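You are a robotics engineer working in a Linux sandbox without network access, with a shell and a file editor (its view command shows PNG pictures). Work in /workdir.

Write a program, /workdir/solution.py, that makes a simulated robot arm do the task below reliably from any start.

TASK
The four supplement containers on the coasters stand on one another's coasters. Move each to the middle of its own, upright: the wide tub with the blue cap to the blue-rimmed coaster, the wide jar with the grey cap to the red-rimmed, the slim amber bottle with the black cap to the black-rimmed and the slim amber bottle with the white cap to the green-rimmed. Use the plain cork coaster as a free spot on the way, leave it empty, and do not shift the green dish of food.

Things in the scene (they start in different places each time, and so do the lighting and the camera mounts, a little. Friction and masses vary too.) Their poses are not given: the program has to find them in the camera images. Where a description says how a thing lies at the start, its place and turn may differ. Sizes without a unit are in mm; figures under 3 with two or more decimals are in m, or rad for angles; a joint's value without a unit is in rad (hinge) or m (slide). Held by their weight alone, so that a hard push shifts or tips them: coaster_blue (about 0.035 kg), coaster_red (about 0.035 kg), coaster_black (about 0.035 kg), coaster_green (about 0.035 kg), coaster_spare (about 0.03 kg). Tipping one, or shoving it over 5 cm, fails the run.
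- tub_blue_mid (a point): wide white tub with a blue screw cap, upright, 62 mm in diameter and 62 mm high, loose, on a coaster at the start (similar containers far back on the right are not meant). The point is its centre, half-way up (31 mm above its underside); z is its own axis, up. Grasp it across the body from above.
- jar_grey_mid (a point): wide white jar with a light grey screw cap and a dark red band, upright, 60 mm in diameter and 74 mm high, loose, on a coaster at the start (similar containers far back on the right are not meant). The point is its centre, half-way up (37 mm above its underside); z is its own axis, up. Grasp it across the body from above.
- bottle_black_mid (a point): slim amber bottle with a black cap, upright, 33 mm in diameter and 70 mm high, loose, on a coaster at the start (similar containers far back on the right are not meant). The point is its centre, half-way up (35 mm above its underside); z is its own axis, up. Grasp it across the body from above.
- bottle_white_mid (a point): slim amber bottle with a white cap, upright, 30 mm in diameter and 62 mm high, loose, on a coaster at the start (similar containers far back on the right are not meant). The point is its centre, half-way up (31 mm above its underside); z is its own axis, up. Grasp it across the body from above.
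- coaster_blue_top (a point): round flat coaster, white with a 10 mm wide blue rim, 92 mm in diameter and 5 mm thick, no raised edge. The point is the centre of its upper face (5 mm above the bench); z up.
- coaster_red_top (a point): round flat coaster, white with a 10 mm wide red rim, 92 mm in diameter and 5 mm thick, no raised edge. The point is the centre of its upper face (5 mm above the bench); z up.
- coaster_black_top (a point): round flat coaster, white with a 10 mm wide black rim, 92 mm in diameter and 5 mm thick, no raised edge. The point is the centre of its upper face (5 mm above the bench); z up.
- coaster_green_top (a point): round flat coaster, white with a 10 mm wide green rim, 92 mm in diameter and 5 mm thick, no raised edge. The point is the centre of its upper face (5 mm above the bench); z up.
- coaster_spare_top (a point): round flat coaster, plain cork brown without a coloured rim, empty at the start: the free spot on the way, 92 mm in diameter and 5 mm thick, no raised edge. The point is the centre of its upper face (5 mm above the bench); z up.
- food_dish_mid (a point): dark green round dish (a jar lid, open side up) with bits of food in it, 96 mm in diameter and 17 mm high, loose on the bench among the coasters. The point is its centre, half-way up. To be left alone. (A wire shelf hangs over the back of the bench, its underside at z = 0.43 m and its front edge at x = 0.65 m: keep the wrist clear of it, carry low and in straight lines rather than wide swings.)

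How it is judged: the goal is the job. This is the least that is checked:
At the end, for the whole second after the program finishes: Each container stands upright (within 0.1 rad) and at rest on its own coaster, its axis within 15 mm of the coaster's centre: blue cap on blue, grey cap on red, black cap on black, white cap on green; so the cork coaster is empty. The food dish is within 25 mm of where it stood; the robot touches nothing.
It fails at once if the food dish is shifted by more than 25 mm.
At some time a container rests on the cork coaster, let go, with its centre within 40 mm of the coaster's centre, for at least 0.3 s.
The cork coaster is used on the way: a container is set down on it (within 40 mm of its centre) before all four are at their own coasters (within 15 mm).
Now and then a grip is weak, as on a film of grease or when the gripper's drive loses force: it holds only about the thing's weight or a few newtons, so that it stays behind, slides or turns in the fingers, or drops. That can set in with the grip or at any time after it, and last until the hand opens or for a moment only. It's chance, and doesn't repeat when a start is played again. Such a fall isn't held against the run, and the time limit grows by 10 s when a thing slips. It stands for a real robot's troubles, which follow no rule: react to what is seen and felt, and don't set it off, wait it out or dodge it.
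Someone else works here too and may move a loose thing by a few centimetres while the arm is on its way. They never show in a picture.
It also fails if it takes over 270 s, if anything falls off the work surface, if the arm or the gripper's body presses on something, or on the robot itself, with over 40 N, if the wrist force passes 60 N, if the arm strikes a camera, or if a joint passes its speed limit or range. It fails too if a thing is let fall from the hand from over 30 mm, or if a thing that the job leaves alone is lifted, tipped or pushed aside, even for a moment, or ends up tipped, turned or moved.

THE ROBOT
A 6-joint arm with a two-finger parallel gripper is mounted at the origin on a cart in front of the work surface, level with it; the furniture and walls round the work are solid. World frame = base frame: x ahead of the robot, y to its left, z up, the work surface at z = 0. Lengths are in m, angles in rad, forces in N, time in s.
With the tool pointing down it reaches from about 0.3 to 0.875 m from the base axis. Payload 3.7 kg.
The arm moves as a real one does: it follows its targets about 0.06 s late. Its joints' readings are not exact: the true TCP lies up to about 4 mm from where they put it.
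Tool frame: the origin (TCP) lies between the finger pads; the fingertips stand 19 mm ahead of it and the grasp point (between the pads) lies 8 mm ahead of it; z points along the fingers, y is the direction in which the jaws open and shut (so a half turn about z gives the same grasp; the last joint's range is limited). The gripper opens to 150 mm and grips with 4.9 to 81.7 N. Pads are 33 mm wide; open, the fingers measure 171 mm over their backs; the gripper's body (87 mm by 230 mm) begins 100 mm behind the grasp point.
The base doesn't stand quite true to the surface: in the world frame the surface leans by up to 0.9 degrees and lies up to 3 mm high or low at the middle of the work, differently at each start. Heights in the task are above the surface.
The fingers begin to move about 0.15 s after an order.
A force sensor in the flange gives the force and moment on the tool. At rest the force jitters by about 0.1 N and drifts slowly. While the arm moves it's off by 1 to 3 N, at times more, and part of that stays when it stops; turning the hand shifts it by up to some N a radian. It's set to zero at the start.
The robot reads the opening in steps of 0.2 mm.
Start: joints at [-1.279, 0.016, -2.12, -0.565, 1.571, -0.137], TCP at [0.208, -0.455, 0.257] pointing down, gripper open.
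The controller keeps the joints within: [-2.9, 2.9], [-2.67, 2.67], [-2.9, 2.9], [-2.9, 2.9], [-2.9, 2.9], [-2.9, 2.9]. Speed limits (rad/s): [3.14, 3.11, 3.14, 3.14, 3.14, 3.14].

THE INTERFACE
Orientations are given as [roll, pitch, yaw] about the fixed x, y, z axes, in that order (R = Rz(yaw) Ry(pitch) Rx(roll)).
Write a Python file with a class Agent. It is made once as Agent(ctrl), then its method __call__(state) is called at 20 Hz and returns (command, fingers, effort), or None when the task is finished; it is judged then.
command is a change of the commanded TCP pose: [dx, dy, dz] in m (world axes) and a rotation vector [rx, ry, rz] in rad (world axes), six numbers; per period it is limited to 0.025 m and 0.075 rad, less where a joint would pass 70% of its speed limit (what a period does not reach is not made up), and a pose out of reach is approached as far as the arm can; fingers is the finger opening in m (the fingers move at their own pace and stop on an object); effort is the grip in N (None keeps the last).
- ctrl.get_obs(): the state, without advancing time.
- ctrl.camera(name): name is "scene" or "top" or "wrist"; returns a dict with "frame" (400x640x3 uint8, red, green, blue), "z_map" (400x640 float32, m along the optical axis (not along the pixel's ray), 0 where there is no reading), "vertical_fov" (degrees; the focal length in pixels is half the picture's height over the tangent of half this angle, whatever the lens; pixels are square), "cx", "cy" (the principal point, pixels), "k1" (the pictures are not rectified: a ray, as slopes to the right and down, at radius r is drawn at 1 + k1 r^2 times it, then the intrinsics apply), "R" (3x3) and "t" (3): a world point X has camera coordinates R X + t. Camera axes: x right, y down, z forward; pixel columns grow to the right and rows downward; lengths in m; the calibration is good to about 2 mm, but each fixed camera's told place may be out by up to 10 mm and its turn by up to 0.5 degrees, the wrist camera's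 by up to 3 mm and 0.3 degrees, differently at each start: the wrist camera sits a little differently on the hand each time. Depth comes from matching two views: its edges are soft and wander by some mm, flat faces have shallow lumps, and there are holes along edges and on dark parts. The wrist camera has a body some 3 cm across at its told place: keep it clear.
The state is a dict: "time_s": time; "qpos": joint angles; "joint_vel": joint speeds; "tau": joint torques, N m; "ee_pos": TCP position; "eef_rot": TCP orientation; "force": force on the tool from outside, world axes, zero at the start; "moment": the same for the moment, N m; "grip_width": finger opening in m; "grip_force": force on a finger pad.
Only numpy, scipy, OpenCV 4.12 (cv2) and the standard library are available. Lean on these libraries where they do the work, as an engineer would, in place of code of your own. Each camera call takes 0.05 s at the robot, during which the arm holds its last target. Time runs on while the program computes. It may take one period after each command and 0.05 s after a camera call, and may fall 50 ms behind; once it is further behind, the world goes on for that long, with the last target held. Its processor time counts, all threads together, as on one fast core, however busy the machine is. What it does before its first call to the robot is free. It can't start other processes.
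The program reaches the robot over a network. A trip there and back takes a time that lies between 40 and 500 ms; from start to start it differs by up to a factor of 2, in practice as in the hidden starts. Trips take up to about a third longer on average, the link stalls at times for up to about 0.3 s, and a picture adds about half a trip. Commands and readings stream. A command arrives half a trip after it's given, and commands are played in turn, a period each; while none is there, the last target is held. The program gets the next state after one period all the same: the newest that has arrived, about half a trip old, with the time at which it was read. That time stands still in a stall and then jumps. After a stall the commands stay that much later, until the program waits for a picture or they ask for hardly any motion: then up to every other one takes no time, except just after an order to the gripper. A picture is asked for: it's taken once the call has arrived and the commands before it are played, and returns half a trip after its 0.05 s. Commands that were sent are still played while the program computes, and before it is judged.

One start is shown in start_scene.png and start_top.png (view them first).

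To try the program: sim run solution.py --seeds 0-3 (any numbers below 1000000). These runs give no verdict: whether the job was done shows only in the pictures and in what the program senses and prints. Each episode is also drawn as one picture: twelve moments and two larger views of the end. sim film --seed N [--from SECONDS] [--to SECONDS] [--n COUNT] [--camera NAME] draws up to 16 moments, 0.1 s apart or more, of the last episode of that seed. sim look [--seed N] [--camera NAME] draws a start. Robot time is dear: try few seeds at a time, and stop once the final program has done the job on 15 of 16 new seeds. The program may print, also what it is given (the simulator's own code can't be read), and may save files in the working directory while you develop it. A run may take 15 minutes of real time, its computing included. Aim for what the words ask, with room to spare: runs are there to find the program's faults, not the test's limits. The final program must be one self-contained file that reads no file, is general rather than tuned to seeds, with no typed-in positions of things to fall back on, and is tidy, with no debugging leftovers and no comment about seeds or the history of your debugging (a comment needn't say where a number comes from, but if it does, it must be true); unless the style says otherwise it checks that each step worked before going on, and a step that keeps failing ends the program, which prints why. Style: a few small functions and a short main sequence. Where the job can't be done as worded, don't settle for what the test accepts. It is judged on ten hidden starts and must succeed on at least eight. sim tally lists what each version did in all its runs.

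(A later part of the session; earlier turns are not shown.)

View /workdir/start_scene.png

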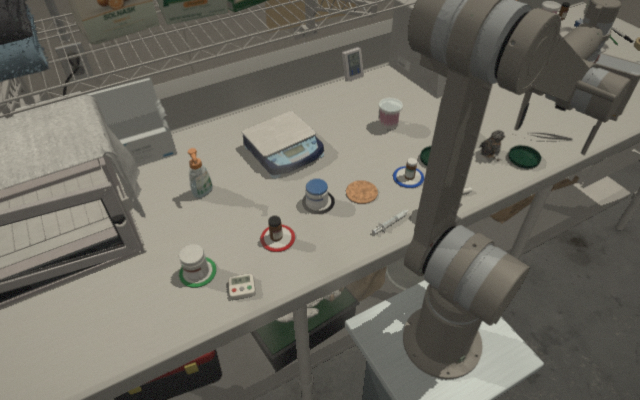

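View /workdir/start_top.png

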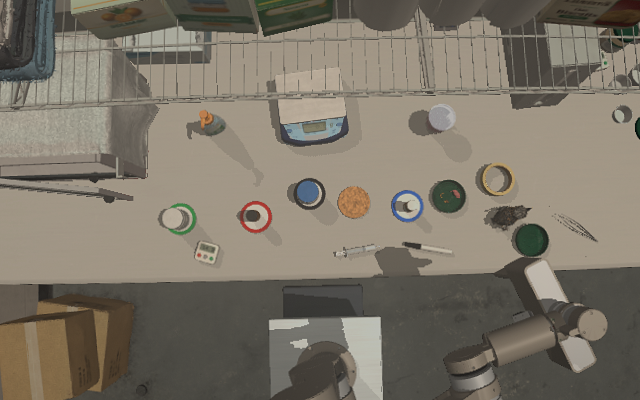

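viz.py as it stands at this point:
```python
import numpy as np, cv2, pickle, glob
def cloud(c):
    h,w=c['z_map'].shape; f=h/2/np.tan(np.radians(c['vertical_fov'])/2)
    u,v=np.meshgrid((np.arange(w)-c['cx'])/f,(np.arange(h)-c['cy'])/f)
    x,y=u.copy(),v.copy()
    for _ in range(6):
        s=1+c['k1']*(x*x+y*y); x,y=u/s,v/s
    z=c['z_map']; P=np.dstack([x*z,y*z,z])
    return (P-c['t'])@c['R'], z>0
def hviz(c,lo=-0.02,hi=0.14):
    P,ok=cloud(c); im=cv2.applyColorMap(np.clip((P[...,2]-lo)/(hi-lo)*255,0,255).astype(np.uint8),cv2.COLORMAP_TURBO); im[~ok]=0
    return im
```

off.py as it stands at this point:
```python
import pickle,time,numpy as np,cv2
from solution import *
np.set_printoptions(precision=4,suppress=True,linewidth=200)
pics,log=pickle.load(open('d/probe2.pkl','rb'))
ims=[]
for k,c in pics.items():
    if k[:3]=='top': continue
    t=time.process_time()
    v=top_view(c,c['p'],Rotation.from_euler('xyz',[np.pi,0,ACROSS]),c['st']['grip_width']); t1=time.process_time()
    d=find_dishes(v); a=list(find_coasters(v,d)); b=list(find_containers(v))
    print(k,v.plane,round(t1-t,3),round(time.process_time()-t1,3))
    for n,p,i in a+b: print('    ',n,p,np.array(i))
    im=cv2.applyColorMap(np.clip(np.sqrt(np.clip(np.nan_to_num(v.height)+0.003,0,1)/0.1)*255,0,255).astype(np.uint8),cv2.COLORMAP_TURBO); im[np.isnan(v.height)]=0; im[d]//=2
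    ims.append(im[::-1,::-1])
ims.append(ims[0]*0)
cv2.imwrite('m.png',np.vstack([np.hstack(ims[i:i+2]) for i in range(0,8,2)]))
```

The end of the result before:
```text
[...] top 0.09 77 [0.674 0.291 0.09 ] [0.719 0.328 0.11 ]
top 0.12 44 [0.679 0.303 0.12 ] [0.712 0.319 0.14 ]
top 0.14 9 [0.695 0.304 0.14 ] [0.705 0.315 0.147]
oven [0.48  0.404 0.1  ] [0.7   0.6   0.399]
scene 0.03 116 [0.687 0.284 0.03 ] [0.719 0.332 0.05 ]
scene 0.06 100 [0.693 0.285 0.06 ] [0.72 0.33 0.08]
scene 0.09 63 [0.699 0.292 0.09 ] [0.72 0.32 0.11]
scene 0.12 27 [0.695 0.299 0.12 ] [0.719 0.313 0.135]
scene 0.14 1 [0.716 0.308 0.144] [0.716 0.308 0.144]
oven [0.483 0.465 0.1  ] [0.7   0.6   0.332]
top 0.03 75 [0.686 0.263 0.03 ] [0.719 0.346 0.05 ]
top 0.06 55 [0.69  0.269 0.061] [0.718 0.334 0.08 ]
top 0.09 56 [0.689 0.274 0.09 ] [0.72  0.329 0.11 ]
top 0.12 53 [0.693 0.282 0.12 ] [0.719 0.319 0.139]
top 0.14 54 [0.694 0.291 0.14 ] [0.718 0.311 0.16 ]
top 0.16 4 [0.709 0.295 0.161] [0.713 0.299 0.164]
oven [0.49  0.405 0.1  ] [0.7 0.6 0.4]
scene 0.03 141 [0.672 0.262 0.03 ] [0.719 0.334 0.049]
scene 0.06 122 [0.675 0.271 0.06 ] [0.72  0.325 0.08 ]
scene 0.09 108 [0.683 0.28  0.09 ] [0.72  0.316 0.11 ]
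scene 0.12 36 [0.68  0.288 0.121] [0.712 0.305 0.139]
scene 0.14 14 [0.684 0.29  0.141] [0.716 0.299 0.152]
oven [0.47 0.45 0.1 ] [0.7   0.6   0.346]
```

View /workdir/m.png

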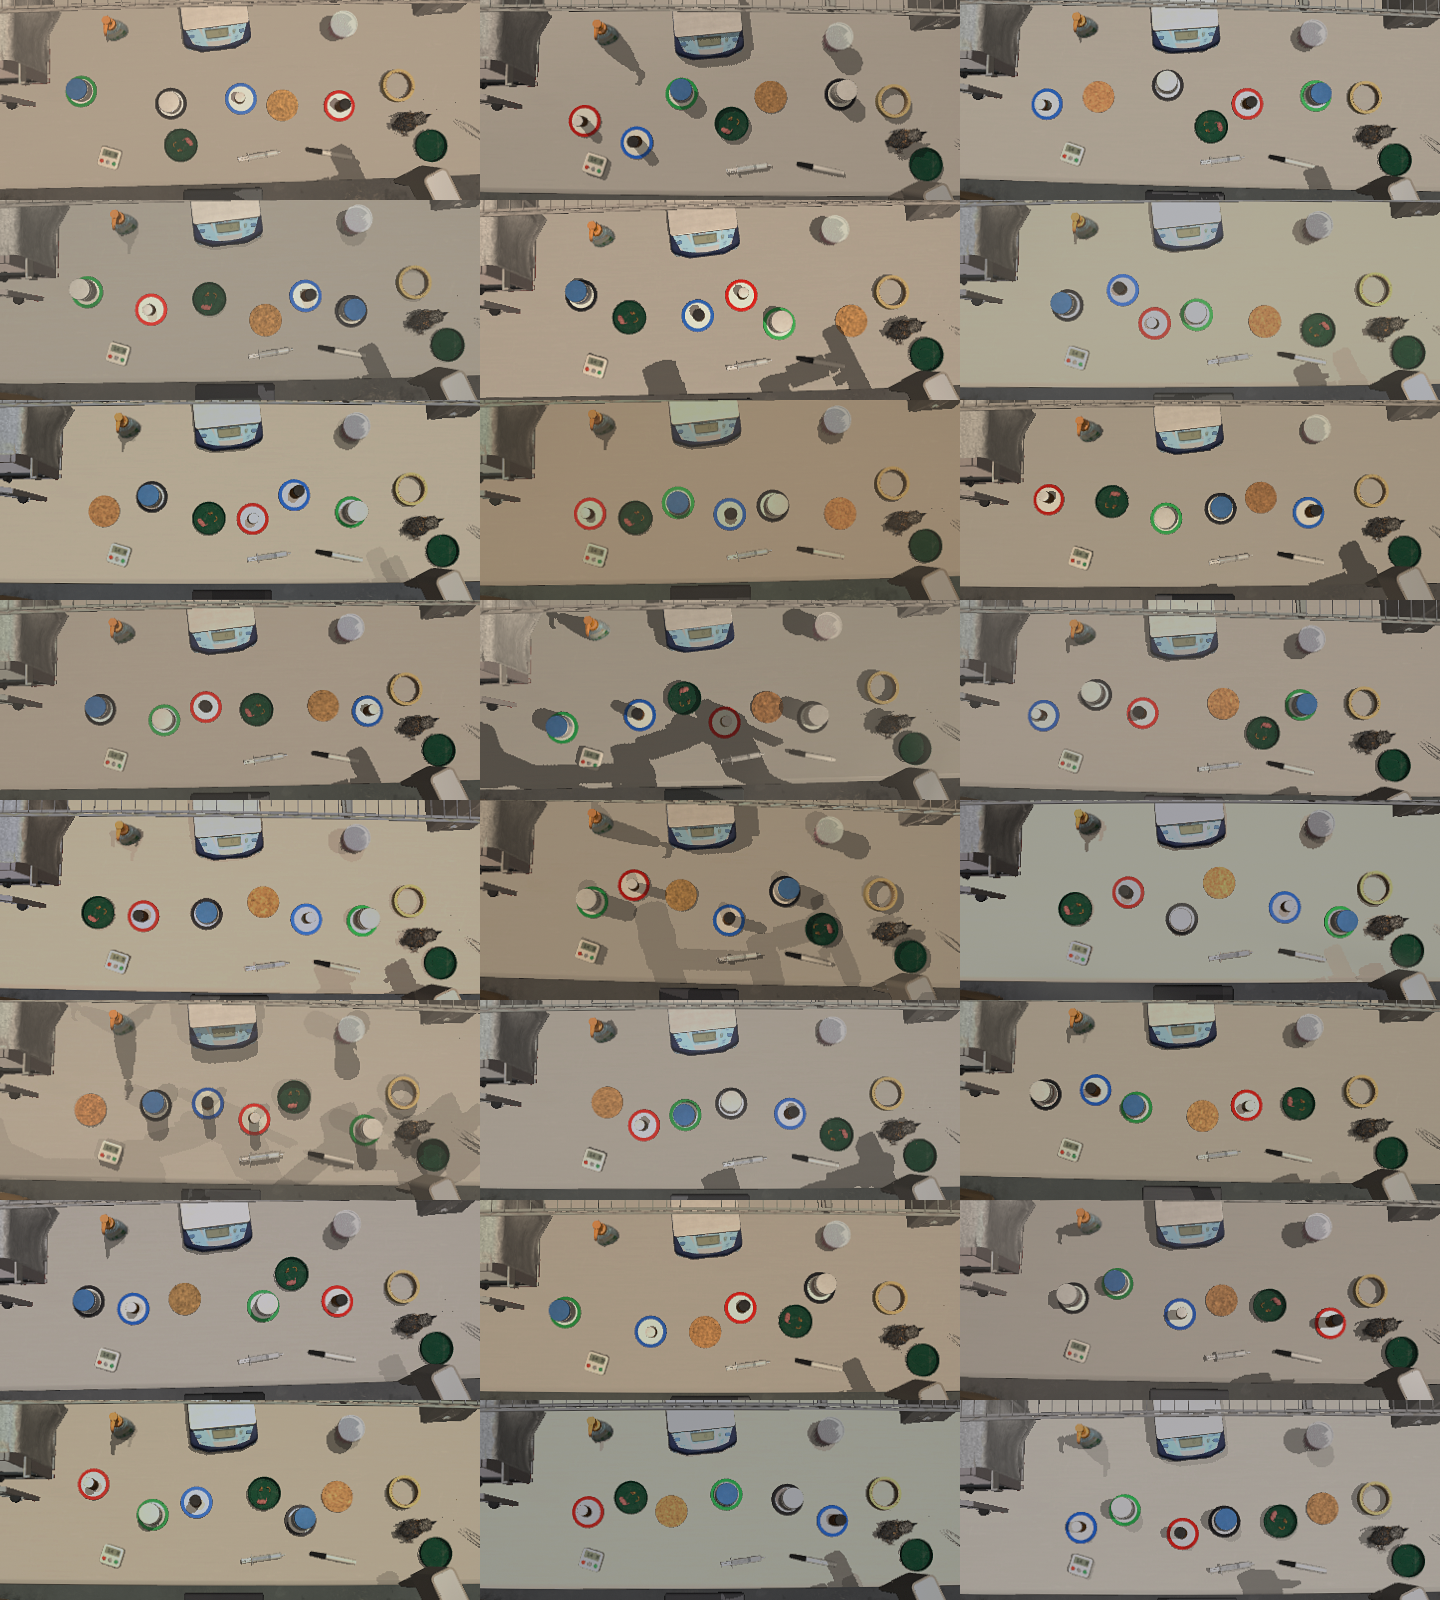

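```bash
cd /workdir; python3 -c "
from viz import *
ims=[]
for f in sorted(glob.glob('d/start*')):
  d=pickle.load(open(f,'rb')); row=[]
  for cam in ('top','scene'):
    P,ok=cloud(d[cam]); z=d[cam]['z_map']; g=cv2.morphologyEx(z,cv2.MORPH_GRADIENT,np.ones((3,3)))
    Q=P[ok&(g<0.04)]; Q=Q[(Q[:,2]<0.4)&(Q[:,2]>-.03)]
    H=np.full((120,120),-1.); i=((0.85-Q[:,0])/0.005).astype(int); j=((0.8-Q[:,1])/0.005).astype(int); m=(i>=0)&(i<120)&(j>=0)&(j<120)
    np.maximum.at(H,(i[m],j[m]),Q[m,2]); im=cv2.applyColorMap(np.clip(H/0.4*255,0,255).astype(np.uint8),cv2.COLORMAP_TURBO); im[H<-.5]=255
    im=cv2.resize(im,None,fx=5,fy=5,interpolation=0)
    for v in np.arange(0.3,0.8,0.1):
        cv2.line(im,(0,int((0.85-v)*1000)),(600,int((0.85-v)*1000)),(128,128,128)); cv2.line(im,(int((0.8-v)*1000),0),(int((0.8-v)*1000),600),(128,128,128))
        cv2.putText(im,'%.1f'%v,(560,int((0.85-v)*1000)),0,0.6,(0,255,0));cv2.putText(im,'%.1f'%v,(int((0.8-v)*1000),590),0,0.6,(0,255,0))
    row.append(im)
  ims.append(np.hstack(row))
cv2.imwrite('m.png',np.vstack(ims))
cv2.imwrite('m2.png',cv2.resize(d['scene']['frame'][60:340,0:300,::-1],None,fx=3,fy=3))
"
```

View /workdir/m.png

View /workdir/m2.png

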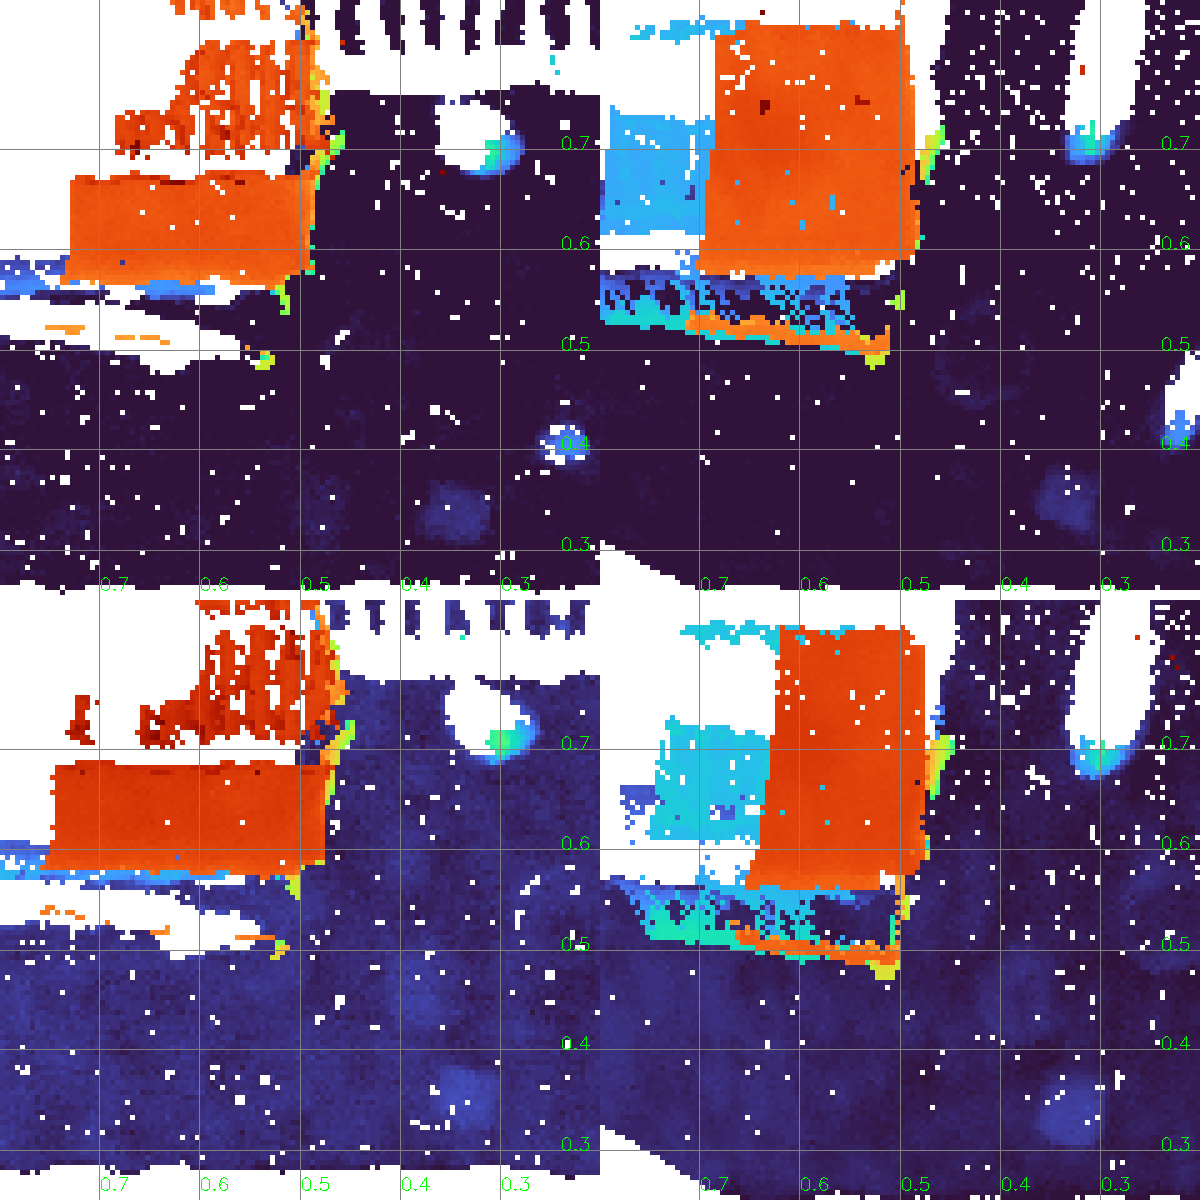

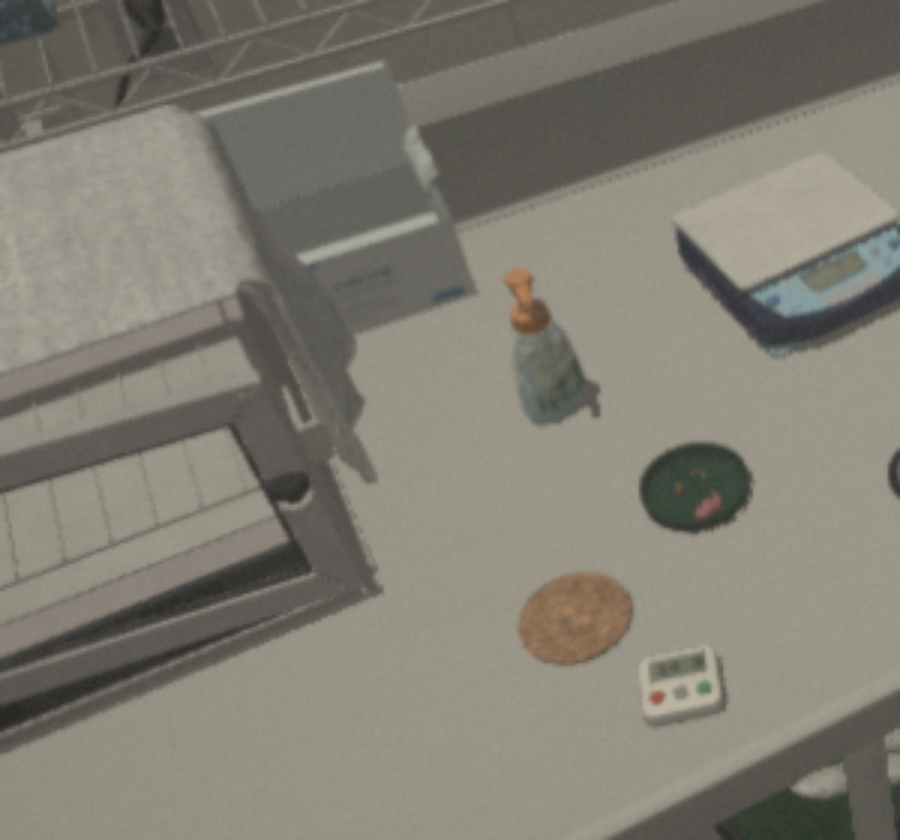

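```bash
cd /workdir; cat > solution.py <<'E'
"""Put four containers on their own coasters, using the cork coaster as the free spot.

Every wrist picture is turned into a top-down height and colour map. Caps and coasters are
found in it by shape and named by colour; the rest is kept as an obstacle map. Containers are
carried just above the bench and round the other things, in straight legs with a look after
each, so that a slip does little harm and is soon noticed.
"""
from collections import namedtuple

import cv2
import numpy as np
from scipy import ndimage
from scipy.sparse import csgraph, csr_matrix
from scipy.spatial import cKDTree
from scipy.spatial.transform import Rotation

Container = namedtuple("Container", "radius height coaster")
CONTAINERS = {
    "blue-capped tub": Container(0.031, 0.062, "blue coaster"),
    "grey-capped jar": Container(0.030, 0.074, "red coaster"),
    "black-capped bottle": Container(0.0165, 0.070, "black coaster"),
    "white-capped bottle": Container(0.015, 0.062, "green coaster"),
}
CORK = "cork coaster"
COASTERS = [CORK] + [c.coaster for c in CONTAINERS.values()]
COASTER_HUES = {"red coaster": 0, CORK: 28, "green coaster": 135, "blue coaster": 218}
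COASTER_RADIUS, COASTER_HEIGHT = 0.046, 0.005
DISH_KEEP_OFF = 0.035           # height given to a dish, whose thin rim hardly shows in depth

CELL = 0.0025                   # the maps cover the part of the bench in front of the robot
ORIGIN, SHAPE = np.array([0.2, -0.63]), (226, 504)
GRID = ORIGIN + CELL * np.stack(np.indices(SHAPE), -1)
ROUTE_X, ROUTE_Y = (0.32, 0.56), (-0.45, 0.45)      # within reach and clear of the shelf

PERIOD = 0.05
TIP, GRASP_POINT, BODY = 0.019, 0.008, -0.092       # along the tool's z
FINGER_HALF_WIDTH, FINGER_THICKNESS = 0.0165, 0.0105
BODY_BOX = np.array([[-0.0435, -0.115], [0.09, 0.115]])     # tool x and y, camera included
FULLY_OPEN, GRIP_FORCE = 0.15, 20.0
ACROSS = -np.pi / 2             # the yaw at which the jaws open along x
YAWS = ACROSS + np.radians(np.arange(-30, 151, 5))  # all keep the last joint in range
SURVEY_Z, HOVER = 0.18, 0.125
TALL = 0.11                     # the gripper's body passes over anything lower
CLEARANCE = 0.010               # under a carried container
CENTRED = 0.008                 # a container this near the middle of a coaster may stay
BUMP = 10.0                     # a change of force that stops a move

View = namedtuple("View", "height colour plane")


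class Failed(Exception):
    """The job cannot go on."""


class Mishap(Exception):
    """A step did not work and may be tried again."""


# ---------------------------------------------------------------- seeing

def distance(a, b):
    return np.hypot(a[..., 0] - b[..., 0], a[..., 1] - b[..., 1])


def cell_of(xy):
    index = np.rint((xy[..., :2] - ORIGIN) / CELL).astype(int)
    return tuple(np.clip(index[..., k], 0, SHAPE[k] - 1) for k in (0, 1))


def disc(radius, half_size=None):
    n = int((half_size or radius) / CELL)
    return np.uint8(np.hypot(*np.mgrid[-n:n + 1, -n:n + 1]) * CELL <= radius)


def pointing_down(yaw):
    return Rotation.from_euler("xyz", [np.pi, 0, yaw])


def point_cloud(picture, max_step):
    """World points over the map and their colours, at half resolution, without smeared edges."""
    def shrink(image):
        return cv2.resize(np.float32(image), None, fx=0.5, fy=0.5, interpolation=cv2.INTER_AREA)

    weight = cv2.blur(shrink(picture["z_map"] > 0), (3, 3))
    depth = cv2.blur(shrink(picture["z_map"]), (3, 3)) / np.maximum(weight, 1e-3)
    step = cv2.morphologyEx(depth, cv2.MORPH_GRADIENT, np.ones((3, 3), np.uint8))
    row, column = np.nonzero((weight > 0) & (step < max_step * depth))
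    focal = len(picture["z_map"]) / 2 / np.tan(np.radians(picture["vertical_fov"]) / 2)
    u, v = (2 * column + 0.5 - picture["cx"]) / focal, (2 * row + 0.5 - picture["cy"]) / focal
    scale = 1.0
    for _ in range(3):
        scale = 1 + picture["k1"] * (u * u + v * v) / scale ** 2
    rays = np.c_[u / scale, v / scale, np.ones_like(u)]
    points = (rays * depth[row, column, None] - picture["t"]) @ picture["R"]
    keep = ((points[:, :2] > ORIGIN) & (points[:, :2] < GRID[-1, -1])).all(1) & (points[:, 2] > -0.03)
    return points[keep], shrink(picture["frame"])[row[keep], column[keep]]


def tall_things(picture):
    """Places over the bench where a fixed camera sees something between TALL and the shelf."""
    points, _ = point_cloud(picture, 0.06)
    return points[(points[:, 0] > 0.4) & (points[:, 2] > TALL) & (points[:, 2] < 0.36), :2]


def bench_plane(points):
    """Coefficients of z = a x + b y + c through the bare bench."""
    points = points[np.abs(points[:, 2]) < 0.025][::7]
    rows, z = np.c_[points[:, :2], np.ones(len(points))], points[:, 2]
    plane = np.array([0, 0, np.median(z)])
    for band in (0.008, 0.004, 0.002, 0.0015):
        near = np.abs(rows @ plane - z) < band
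        plane = np.linalg.lstsq(rows[near], z[near], rcond=None)[0]
    return plane


def top_view(picture, tcp, yaw, opening):
    """Height above the bench (NaN where unseen) and colour relative to the bench, per cell."""
    points, colour = point_cloud(picture, 0.035)
    x, y, z = pointing_down(yaw).inv().apply(points - tcp).T
    finger = ((np.abs(x) < FINGER_HALF_WIDTH + 0.008) & (z < TIP + 0.008)
              & (np.abs(np.abs(y) - opening / 2 - 0.01) < 0.013))
    keep = ~finger & (z > BODY + 0.025)
    points, colour = points[keep], colour[keep]
    plane = bench_plane(points)
    height = points[:, 2] - points[:, :2] @ plane[:2] - plane[2]
    colour /= np.percentile(colour[np.abs(height) < 0.002][::7], 80, axis=0)
    view = View(np.full(SHAPE, np.nan, np.float32), np.zeros(SHAPE + (3,), np.float32), plane)
    order = np.argsort(height)
    cells = cell_of(points[order])
    view.height[cells], view.colour[cells] = height[order], colour[order]
    return view


def above(plane, xy, height):
    return np.r_[xy[:2], plane @ np.r_[xy[:2], 1] + height]


def median_hsv(colours):
    return cv2.cvtColor(np.median(colours, 0)[None, None], cv2.COLOR_RGB2HSV)[0, 0]


def find_dishes(view):
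    """Cells of low green things that are broader than a coaster's rim."""
    hue, saturation, _ = cv2.split(cv2.cvtColor(view.colour, cv2.COLOR_RGB2HSV))
    green = np.uint8((np.abs(hue - 135) < 45) & (saturation > 0.2) & (view.height < 0.02))
    green = cv2.morphologyEx(green, cv2.MORPH_CLOSE, disc(0.006))
    return cv2.dilate(cv2.morphologyEx(green, cv2.MORPH_OPEN, disc(0.011)), disc(0.006)) > 0


def find_coasters(view, dishes):
    """Yield name, middle of the upper face and share of the edge seen, for each coaster."""
    raised = (np.abs(view.height - COASTER_HEIGHT) < COASTER_HEIGHT / 2) & ~dishes
    evidence = np.float32(raised) - (view.height <= COASTER_HEIGHT / 2)
    inner, edge, outer = (np.float32(disc(COASTER_RADIUS + d, 0.06)) for d in (-0.01, 0, 0.01))
    rim, surround = (cv2.filter2D(evidence, -1, ring / abs(ring.sum()), borderType=cv2.BORDER_CONSTANT)
                     for ring in (edge - inner, edge - outer))
    fit = np.where(np.minimum(rim, surround) > 0.2, (rim + surround) / 2, 0)
    while fit.max() > 0:
        peak = np.unravel_index(fit.argmax(), SHAPE)
        share, away = fit[peak], distance(GRID, GRID[peak])
        near = away < 2 * CELL
        xy = np.average(GRID[near], 0, np.maximum(fit[near] - 0.85 * share, 0))
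        fit[away < 1.5 * COASTER_RADIUS] = 0
        hue, saturation, _ = median_hsv(view.colour[raised & (np.abs(away - 0.041) < 0.004)])
        name = min(COASTER_HUES, key=lambda n: abs((hue - COASTER_HUES[n] + 180) % 360 - 180))
        yield name if saturation > 0.25 else "black coaster", above(view.plane, xy, COASTER_HEIGHT), share


def find_containers(view):
    """Yield name, middle of the underside and share of the cap seen, for each upright container."""
    labels, _ = ndimage.label(cv2.morphologyEx(np.uint8(view.height > 0.05), cv2.MORPH_OPEN, disc(CELL)))
    for label, box in enumerate(ndimage.find_objects(labels), 1):
        blob, heights = labels[box] == label, view.height[box]
        top = np.percentile(heights[blob], 60)
        cap = blob & (np.abs(heights - top) < 0.005)
        if cap.sum() < 40:
            continue
        xy, radius = (np.array(v) / 1000 for v in cv2.minEnclosingCircle(np.float32(GRID[box][cap] * 1000)))
        share = cap.sum() * CELL ** 2 / (np.pi * radius ** 2)
        _, saturation, value = median_hsv(view.colour[box][cap])
        if radius > 0.022:
            name = "blue-capped tub" if saturation > 0.3 else "grey-capped jar"
        else:
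            name = "black-capped bottle" if value < 0.42 else "white-capped bottle"
        size = CONTAINERS[name]
        if share > 0.7 and abs(radius + 0.001 - size.radius) < 0.004 and top > size.height - 0.004:
            yield name, above(view.plane, xy, top - size.height), share


class Bench:
    """What is known of the bench: containers and coasters by name, all else as obstacles."""

    def __init__(self, tall):
        self.tall = np.unique(tall.round(2), axis=0)
        self.clutter = np.zeros(SHAPE, np.float32)
        self.places, self.best_share, self.plane = {}, {}, np.zeros(3)

    def update(self, view, held):
        """Take in a view and return the names of the things found in it."""
        dishes, seen = find_dishes(view), set()
        for name, place, share in [*find_coasters(view, dishes), *find_containers(view)]:
            best = self.best_share.get(name, 0)
            known = name in self.places and distance(place, self.places[name]) < 0.06
            if place[0] < 0.63 and (known or share > 0.95 * best):
                self.places[name], self.best_share[name] = place, max(share, best)
                seen.add(name)
        fresh = np.isfinite(view.height) | dishes
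        for name in CONTAINERS.keys() & self.places.keys():
            own = distance(GRID, self.places[name]) < CONTAINERS[name].radius + 0.012
            fresh &= ~own
            if name != held:
                self.clutter[own] = 0
        self.clutter[fresh] = np.where(dishes, DISH_KEEP_OFF, view.height)[fresh]
        self.plane = view.plane
        return seen

    def obstacles(self, but):
        """Heights of everything but one container."""
        heights = self.clutter.copy()
        for name in CONTAINERS.keys() & self.places.keys() - {but}:
            size = CONTAINERS[name]
            heights[distance(GRID, self.places[name]) < size.radius + CELL] = size.height + COASTER_HEIGHT
        return heights

    def gap_under(self, name):
        place = self.places[name]
        on_coaster = any(distance(place, self.places[c]) < COASTER_RADIUS + CONTAINERS[name].radius
                         for c in COASTERS)
        return place[2] - above(self.plane, place, on_coaster * COASTER_HEIGHT)[2]


# ---------------------------------------------------------------- planning

def next_move(places, cork_used):
    """The container to move next and the coaster it goes to, or None when all are at home."""
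    def free(coaster, name):
        return all(distance(places[other], places[coaster]) > COASTER_RADIUS + 0.025
                   for other in CONTAINERS if other != name)

    astray = [n for n, c in CONTAINERS.items() if distance(places[n], places[c.coaster]) > CENTRED]
    for name in astray:
        if cork_used and free(CONTAINERS[name].coaster, name):
            return name, CONTAINERS[name].coaster
    for coaster in COASTERS:
        for name in sorted(astray, key=lambda n: distance(places[n], places[coaster])):
            if free(coaster, name) and (not cork_used or distance(places[name], places[coaster]) > CENTRED):
                return name, coaster
    if astray:
        raise Failed("no coaster is free")
    return None


def next_leg(bench, name, goal):
    """End of the first leg of the lowest short route to the goal, and the height to clear on it."""
    start, radius = bench.places[name][:2], CONTAINERS[name].radius
    heights = bench.obstacles(name)
    if distance(start, goal) < 0.02:
        return goal[:2], COASTER_HEIGHT
    to_clear = cv2.dilate(heights, disc(radius + 0.022))
    close_by = cv2.dilate(to_clear, disc(0.015))
    lattice = np.mgrid[ROUTE_X[0]:ROUTE_X[1] + 0.01:0.02, ROUTE_Y[0]:ROUTE_Y[1]:0.03].reshape(2, -1).T
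    nodes = np.vstack([start, goal[:2], lattice[cKDTree(bench.tall).query(lattice)[0] > 0.125]])
    a, b = cKDTree(nodes).query_pairs(0.28, output_type="ndarray").T
    length = distance(nodes[a], nodes[b])
    usable = ((a != 1) & (b != 1)) | (length < 0.13)        # look once more shortly before the goal
    a, b, length = a[usable], b[usable], length[usable]
    cells = cell_of(np.linspace(nodes[a], nodes[b], 16))
    peak = np.maximum(to_clear[cells].max(0), COASTER_HEIGHT)
    cost = 0.15 + length * (1 + 60 * (peak + to_clear[cells].mean(0) + close_by[cells].mean(0) / 2))
    graph = csr_matrix((cost, (a, b)), shape=(len(nodes),) * 2)
    end = nodes[csgraph.dijkstra(graph, False, 1, return_predecessors=True)[1][0]]
    return end, max(to_clear[cell_of(np.linspace(start, end, 100))].max(), COASTER_HEIGHT)


def room(points, box, xy, yaw):
    """Least distance from the points to a box in the tool's x and y, with the tool at xy and yaw."""
    c, s = np.cos(yaw), np.sin(yaw)
    local = (points - xy[:2]) @ np.array([[c, s], [s, -c]])
    return np.maximum(box[0] - local, local - box[1]).max(1).min(initial=1.0)


def choose_yaw(bench, route, yaw_now, wanted, in_the_way=np.empty((0, 2)), opening=0.0):
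    """The yaw nearest the wanted one that leaves room for the body and, at the end, the fingers.

    The hand turns between the first two points of the route and keeps its yaw to the third.
    """
    jaws = np.array([[-1], [1]]) * [FINGER_HALF_WIDTH, opening / 2 + FINGER_THICKNESS]
    tall = bench.tall[np.min([distance(bench.tall, p) for p in np.linspace(route[0], route[2], 5)], 0) < 0.2]
    in_the_way = in_the_way[distance(in_the_way, route[2]) < 0.11]

    def cost(yaw):
        poses = [*zip(np.linspace(route[0], route[1], 6), np.linspace(yaw_now, yaw, 6)),
                 *((p, yaw) for p in np.linspace(route[1], route[2], 4)[1:])]
        tight = np.sum([max(0.025 - room(tall, BODY_BOX, *pose), 0) for pose in poses[1:]])
        tight += max(0.015 - room(in_the_way, jaws, route[2], yaw), 0)
        return 200 * tight + abs(np.sin(yaw - wanted)) + 0.15 * abs(yaw - yaw_now)

    return min(YAWS, key=cost)


# ---------------------------------------------------------------- acting

class Agent:
    """Runs the job as a generator that yields one motion command per period."""

    def __init__(self, ctrl):
        cv2.setNumThreads(1)
        self.ctrl, self.state = ctrl, ctrl.get_obs()
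        self.tcp, self.yaw = np.array(self.state["ee_pos"]), self.state["eef_rot"][2]
        self.opening, self.held, self.held_width = FULLY_OPEN, None, 0.0
        self.bench = Bench(np.vstack([tall_things(ctrl.camera(name)) for name in ("top", "scene")]))
        self.steps = self.job()

    def __call__(self, state):
        self.state = state
        try:
            command = next(self.steps, None)
        except Failed as reason:
            print(f"Giving up: {reason}")
            return None
        return None if command is None else (command, self.opening, GRIP_FORCE)

    def wait(self, seconds):
        for _ in range(round(seconds / PERIOD)):
            yield np.zeros(6)

    def move(self, tcp, yaw=None, speed=0.35, guarded=True):
        """Go in a straight line, starting and stopping softly; stop at a bump or a lost load."""
        shift, turn = tcp - self.tcp, 0.0 if yaw is None else yaw - self.yaw
        length, force = np.linalg.norm(shift), np.array(self.state["force"])
        seconds = max(np.pi / 2 * length / speed, np.sqrt(5 * length), np.pi / 2 * abs(turn) / 1.4,
                      np.sqrt(abs(turn)))
        for share in np.diff(-np.cos(np.linspace(0, np.pi, int(seconds / PERIOD) + 2))) / 2:
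            if guarded and np.linalg.norm(self.state["force"] - force) > BUMP:
                raise Mishap("the hand bumped into something")
            if guarded and self.held and self.state["grip_width"] < self.held_width - 0.008:
                raise Mishap(f"the {self.held} left the fingers")
            self.tcp, self.yaw = self.tcp + share * shift, self.yaw + share * turn
            if self.held:
                self.bench.places[self.held] = self.bench.places[self.held] + share * shift
            yield share * np.r_[shift, 0, 0, turn]

    def fingers(self, opening):
        """Order an opening and wait until the fingers have moved and come to rest."""
        self.opening, before, readings = opening, self.state["grip_width"], {}
        for _ in range(round(4.0 / PERIOD)):
            yield np.zeros(6)
            readings[self.state["time_s"]] = width = self.state["grip_width"]
            moved = abs(width - before) > 0.004 or abs(width - opening) < 0.002
            if moved and len(readings) > 3 and np.ptp(list(readings.values())[-4:]) < 0.0005:
                break
        return width

    def look(self):
        """Update the bench from a wrist picture and return the names of the things seen."""
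        yield from self.wait(0.1)
        picture = self.ctrl.camera("wrist")
        self.state = self.ctrl.get_obs()
        return self.bench.update(top_view(picture, self.tcp, self.yaw, self.state["grip_width"]), self.held)

    def travel(self, tcp, in_the_way=np.empty((0, 2))):
        """Take the empty hand to a place above the containers, and look."""
        yaw = choose_yaw(self.bench, (self.tcp, tcp, tcp), self.yaw, ACROSS, in_the_way, self.opening)
        yield from self.move(tcp, yaw)
        return (yield from self.look())

    def survey(self):
        """Look along the whole bench, from the nearer end, until everything is found."""
        self.opening = FULLY_OPEN
        for x in (0.44, 0.47, 0.39):
            self.bench.places, self.bench.best_share = {}, {}
            for y in np.linspace(-0.30, 0.38, 5)[::1 if self.tcp[1] < 0 else -1]:
                yield from self.travel(np.array([x, y, SURVEY_Z]))
            missing = [name for name in [*CONTAINERS, *COASTERS] if name not in self.bench.places]
            if not missing:
                return
        raise Failed("not found, or not upright: " + ", ".join(missing))

    def grasp(self, name):
        """Close the fingers across the body of a container, looking again at every stage."""
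        size, bench = CONTAINERS[name], self.bench
        self.opening = 2 * size.radius + 0.06
        for _ in range(3):
            place = bench.places[name]
            in_the_way = GRID[bench.obstacles(name) > size.height / 2 - 0.015]
            if name not in (yield from self.travel(place + [0, 0, HOVER], in_the_way)):
                del bench.places[name]
                raise Mishap(f"the {name} is not where it was")
            if distance(place, bench.places[name]) < 0.008:
                break
        grip = np.array([0, 0, size.height / 2 + GRASP_POINT])
        yield from self.move(bench.places[name] + grip, speed=0.12)
        if name not in (yield from self.look()) or distance(bench.places[name], self.tcp) > 0.012:
            raise Mishap(f"the {name} moved away from between the fingers")
        yield from self.move(bench.places[name] + grip)
        width = yield from self.fingers(0.0)
        if abs(width - 2 * size.radius) > 0.008:
            raise Mishap(f"the fingers closed to {width * 1000:.0f} mm on the {name}")
        self.held, self.held_width = name, width

    def carry(self, name, coaster):
        """Carry the held container until it hangs over the middle of the coaster."""
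        bench, size = self.bench, CONTAINERS[name]
        hang = self.tcp[2] - bench.places[name][2]
        yield from self.move(self.tcp + [0, 0, CLEARANCE], speed=0.05)
        for _ in range(12):
            if name not in (yield from self.look()):
                raise Mishap(f"the {name} is no longer upright in the fingers")
            place, goal = bench.places[name], bench.places[coaster]
            if distance(place, self.tcp) > 0.007 or self.tcp[2] - place[2] > hang + 0.004:
                raise Mishap(f"the {name} slipped in the fingers")
            if distance(place, goal) < 0.003:
                return
            end, height = next_leg(bench, name, goal)
            shift = end - place[:2]
            # With the jaws in line with the motion, a container that slips is not pulled over.
            wanted = np.arctan2(shift[1], shift[0]) + np.pi / 2 if np.hypot(*shift) > 0.02 else self.yaw
            in_the_way = GRID[bench.obstacles(name) > size.height / 2 - 0.015]
            yaw = choose_yaw(bench, (place, place, np.r_[end, 0]), self.yaw, wanted, in_the_way,
                             2 * size.radius + 0.03)
            lift = [0, 0, hang + height + CLEARANCE]
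            start, end = above(bench.plane, self.tcp, 0) + lift, above(bench.plane, self.tcp[:2] + shift, 0) + lift
            if start[2] > self.tcp[2] + 0.004:
                yield from self.move(start, speed=0.12)
            yield from self.move(start, yaw, speed=0.12)
            yield from self.move(end, speed=0.25)
        raise Mishap(f"the {name} could not be centred over the {coaster}")

    def release(self, name):
        """Lower what is held onto whatever is under it, let go and raise the hand."""
        if self.held and self.state["grip_width"] > self.held_width - 0.008:
            gap = max(self.bench.gap_under(name), 0)
            yield from self.move(self.tcp - [0, 0, gap], speed=0.06, guarded=False)
            yield from self.wait(0.15)
        self.held = None
        if self.opening == 0:
            yield from self.fingers(2 * CONTAINERS[name].radius + 0.03)
        yield from self.move(above(self.bench.plane, self.tcp, HOVER), speed=0.2, guarded=False)
        self.opening = FULLY_OPEN

    def transfer(self, name, coaster):
        """Move one container to a coaster and tell whether it is seen standing there."""
        try:
            yield from self.grasp(name)
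            yield from self.carry(name, coaster)
        except Mishap as mishap:
            print(f"Recovering: {mishap}")
        yield from self.release(name)
        if name not in (yield from self.look()):
            yield from self.survey()
        return distance(self.bench.places[name], self.bench.places[coaster]) < CENTRED

    def job(self):
        cork_used, failures = False, 0
        yield from self.survey()
        for _ in range(20):
            if not next_move(self.bench.places, cork_used):
                yield from self.survey()
            move = next_move(self.bench.places, cork_used)
            if not move:
                print("All four containers stand on their own coasters.")
                return
            done = yield from self.transfer(*move)
            cork_used |= done and move[1] == CORK
            failures = 0 if done else failures + 1
            if failures > 4:
                raise Failed("five tries in a row failed, the last to put the %s on the %s" % move)
        raise Failed("the containers keep leaving their coasters")
E
cat > devtail.py <<'E'

# ---- development wrapper
import pickle, time, os
np.set_printoptions(precision=4, suppress=True, linewidth=200)
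_Base = Agent
class _Ctrl:
    def __init__(s, c): s.c = c; s.last = None; s.fixed = {}
    def get_obs(s): return s.c.get_obs()
    def camera(s, n):
        s.last = s.c.camera(n)
        if n != 'wrist': s.fixed[n] = s.last
        return s.last
class Agent(_Base):
    def __init__(s, ctrl):
        s.pics, s.log, s.txt = [], [], []
        s.fn = 'd/run_%d' % (int(time.time() * 1000) % 10**8); print(s.fn)
        super().__init__(_Ctrl(ctrl))
    def say(s, *a):
        s.txt.append('%.1f ' % s.state['time_s'] + ' '.join(map(str, a)))
        open(s.fn + '.txt', 'a').write(s.txt[-1] + '\n')
    def dump(s):
        pickle.dump((s.pics, s.log, s.ctrl.fixed), open(s.fn + '.pkl', 'wb'))
    def __call__(s, st):
        s.log.append((dict(st), s.tcp.copy(), s.opening, s.held))
        try: r = super().__call__(st)
        except BaseException:
            s.dump(); raise
        if r is None:
            P = s.bench.places
            print('end', {n[:5]: round(1000 * float(distance(P[n], P[c.coaster])), 1) for n, c in CONTAINERS.items() if n in P and c.coaster in P}, 'looks', len(s.pics))
            s.dump()
        return r
    def look(s):
        t = time.process_time()
        seen = yield from super().look()
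        c = s.ctrl.last; c.update(tcp=s.tcp.copy(), yaw=s.yaw, st=s.state, held=s.held); s.pics.append(c)
        P = s.bench.places
        s.say('look', len(s.pics) - 1, 'tcp', s.tcp, 'yaw %.2f w %.4f gf %.1f F' % (s.yaw, s.state['grip_width'], s.state['grip_force']), s.state['force'].round(1), 'cpu %.2f' % (time.process_time() - t),
              ('held %s gap %.4f' % (P[s.held] - s.tcp, s.bench.gap_under(s.held))) if s.held and s.held in P else '', '\n        ', ' '.join('%s%s' % (n, P[n]) for n in sorted(seen)))
        return seen
    def transfer(s, name, coaster):
        s.say('TRANSFER', name, coaster); t = s.state['time_s']; n = len(s.pics)
        r = yield from super().transfer(name, coaster)
        P = s.bench.places
        print('%.0f-%.0f %s -> %s: %s, %.1f mm, looks %d-%d' % (t, s.state['time_s'], name, coaster, r, 1000 * distance(P[name], P[coaster]), n, len(s.pics) - 1))
        return r
E
cat > go.sh <<'E'
#!/bin/bash
cd /workdir; cat solution.py devtail.py $2 > dev.py; sim run dev.py --seeds $1
E
chmod +x go.sh
cat > off.py <<'E'
import pickle,time,numpy as np,cv2
from solution import *
cv2.setNumThreads(1)
np.set_printoptions(precision=4,suppress=True,linewidth=200)
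pics,log=pickle.load(open('d/probe2.pkl','rb'))
import glob
d=pickle.load(open(sorted(glob.glob('d/start*'))[0],'rb'))
B=Bench(np.vstack([tall_things(d[k]) for k in('top','scene')])); print(len(B.tall),B.tall[B.tall[:,1]<0.46])
for k,c in pics.items():
    if k[:3]=='top': continue
    t=time.process_time()
    v=top_view(c,c['p'],ACROSS,c['st']['grip_width']); t1=time.process_time()
    B.update(v,None); t2=time.process_time()
    d=find_dishes(v); a=list(find_coasters(v,d)); b=list(find_containers(v))
    print(k,v.plane,round(t1-t,3),round(t2-t1,3))
    for n,p,i in a+b: print('    ',n,p,np.array(i))
H=B.obstacles(None)
im=cv2.applyColorMap(np.clip(np.sqrt(np.clip(H+0.001,0,1)/0.1)*255,0,255).astype(np.uint8),cv2.COLORMAP_TURBO)
im[cell_of(B.tall)]=255
for n,c in CONTAINERS.items():
    p0=B.places[n].copy()
    for i in range(8):
        t=time.process_time(); e,h=next_leg(B,n,B.places[CORK]); t1=time.process_time()
        p=B.places[n]; sh=e-p[:2]
        y=choose_yaw(B,(p,p,np.r_[e,0]),ACROSS,np.arctan2(sh[1],sh[0])+np.pi/2,GRID[B.obstacles(n)>0.016],0.09)
        print(n,e,h,y,round(t1-t,3),round(time.process_time()-t1,3))
        cv2.line(im,tuple(map(int,cell_of(p)[::-1])),tuple(map(int,cell_of(e)[::-1])),(255,255,255))
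        B.places[n]=np.r_[e,0]
        if distance(e,B.places[CORK])<0.001: break
    B.places[n]=p0
cv2.imwrite('m.png',cv2.resize(im[::-1,::-1],None,fx=3,fy=3,interpolation=0))
E
python3 off.py
```

View /workdir/m.png

```text
411 [[ 0.68 -0.26]
 [ 0.68  0.12]
 [ 0.68  0.31]
 [ 0.68  0.32]
 [ 0.69 -0.16]
 [ 0.69 -0.15]
 [ 0.69 -0.14]
 [ 0.69  0.3 ]
 [ 0.69  0.31]
 [ 0.69  0.32]
 [ 0.7   0.3 ]
 [ 0.7   0.31]
 [ 0.71  0.3 ]
 [ 0.71  0.31]
 [ 0.71  0.32]
 [ 0.71  0.45]
 [ 0.72  0.31]
 [ 0.73  0.31]
 [ 0.74 -0.58]
 [ 0.75 -0.6 ]
 [ 0.75 -0.59]
 [ 0.75 -0.58]
 [ 0.75 -0.57]
 [ 0.75 -0.56]
 [ 0.75 -0.55]
 [ 0.76 -0.63]
 [ 0.76 -0.62]
 [ 0.76 -0.61]
 [ 0.76 -0.6 ]
 [ 0.76 -0.59]
 [ 0.76 -0.58]
 [ 0.76 -0.57]
 [ 0.76 -0.56]
 [ 0.76 -0.55]
 [ 0.76 -0.54]]
jar [-0.0083 -0.0004  0.0068] 0.029 0.037
     black coaster [ 0.454  -0.3309  0.0081] 0.57466435
     cork coaster [ 0.46  -0.181  0.008] 0.3133059
     grey-capped jar [ 0.4549 -0.3347  0.0086] 0.9370079173749195
cork [-0.0083  0.0005  0.0067] 0.024 0.035
     cork coaster [ 0.4595 -0.1804  0.0078] 0.92547786
     black coaster [ 0.4542 -0.3306  0.0077] 0.5883078
     red coaster [ 0.4482 -0.0467  0.0079] 0.2879058
white [-0.0083  0.0014  0.0064] 0.026 0.04
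     red coaster [ 0.4497 -0.0449  0.0076] 0.8397584
     cork coaster [ 0.459  -0.18    0.0073] 0.83255273
     green coaster [0.4398 0.095  0.0079] 0.24301237
     white-capped bottle [ 0.4503 -0.0447  0.0078] 0.952200116910736
tub [-0.0085  0.0024  0.0061] 0.022 0.031
     red coaster [ 0.4495 -0.0452  0.0072] 0.77637666
     green coaster [0.4398 0.0959 0.0076] 0.6100292
     blue coaster [0.4165 0.2166 0.0081] 0.36172634
     blue-capped tub [0.4375 0.095  0.008 ] 0.896837864472408
     white-capped bottle [ 0.4487 -0.0413  0.0075] 0.8870802079932009
black [-0.0093  0.0033  0.006 ] 0.016 0.029
     blue coaster [0.4162 0.2179 0.0078] 0.77595
     green coaster [0.4398 0.095  0.0072] 0.72150904
     black-capped bottle [0.4159 0.2184 0.0081] 0.9159935904769038
     blue-capped tub [0.4371 0.0972 0.0077] 0.9759893630272175
dish [-0.0102  0.004   0.0057] 0.019 0.023
black2 [-0.0092  0.0033  0.006 ] 0.019 0.028
     blue coaster [0.4162 0.2178 0.0079] 0.7539631
     green coaster [0.4391 0.0952 0.0073] 0.63056546
     black-capped bottle [0.4163 0.2188 0.0083] 0.8895117249567902
     blue-capped tub [0.4364 0.0973 0.0077] 0.9704449072431626
blue-capped tub [ 0.56 -0.  ] 0.00779913 -2.0943951023931953 0.063 0.009
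blue-capped tub [ 0.54 -0.09] 0.005 -0.26179938779914935 0.039 0.009
blue-capped tub [ 0.459 -0.18 ] 0.005921383 -1.4835298641951802 0.037 0.008
grey-capped jar [ 0.46 -0.24] 0.005785361 -0.08726646259971638 0.036 0.009
grey-capped jar [ 0.459 -0.18 ] 0.005921383 0.0 0.047 0.012
black-capped bottle [0.52 0.15] 0.0068101785 -2.0943951023931953 0.043 0.013
black-capped bottle [ 0.54 -0.09] 0.005 0.0872664625997166 0.044 0.013
black-capped bottle [ 0.459 -0.18 ] 0.005921383 -1.4835298641951802 0.049 0.012
white-capped bottle [ 0.46 -0.12] 0.008187817 0.17453292519943298 0.053 0.013
white-capped bottle [ 0.459 -0.18 ] 0.005921383 0.0 0.052 0.012
```

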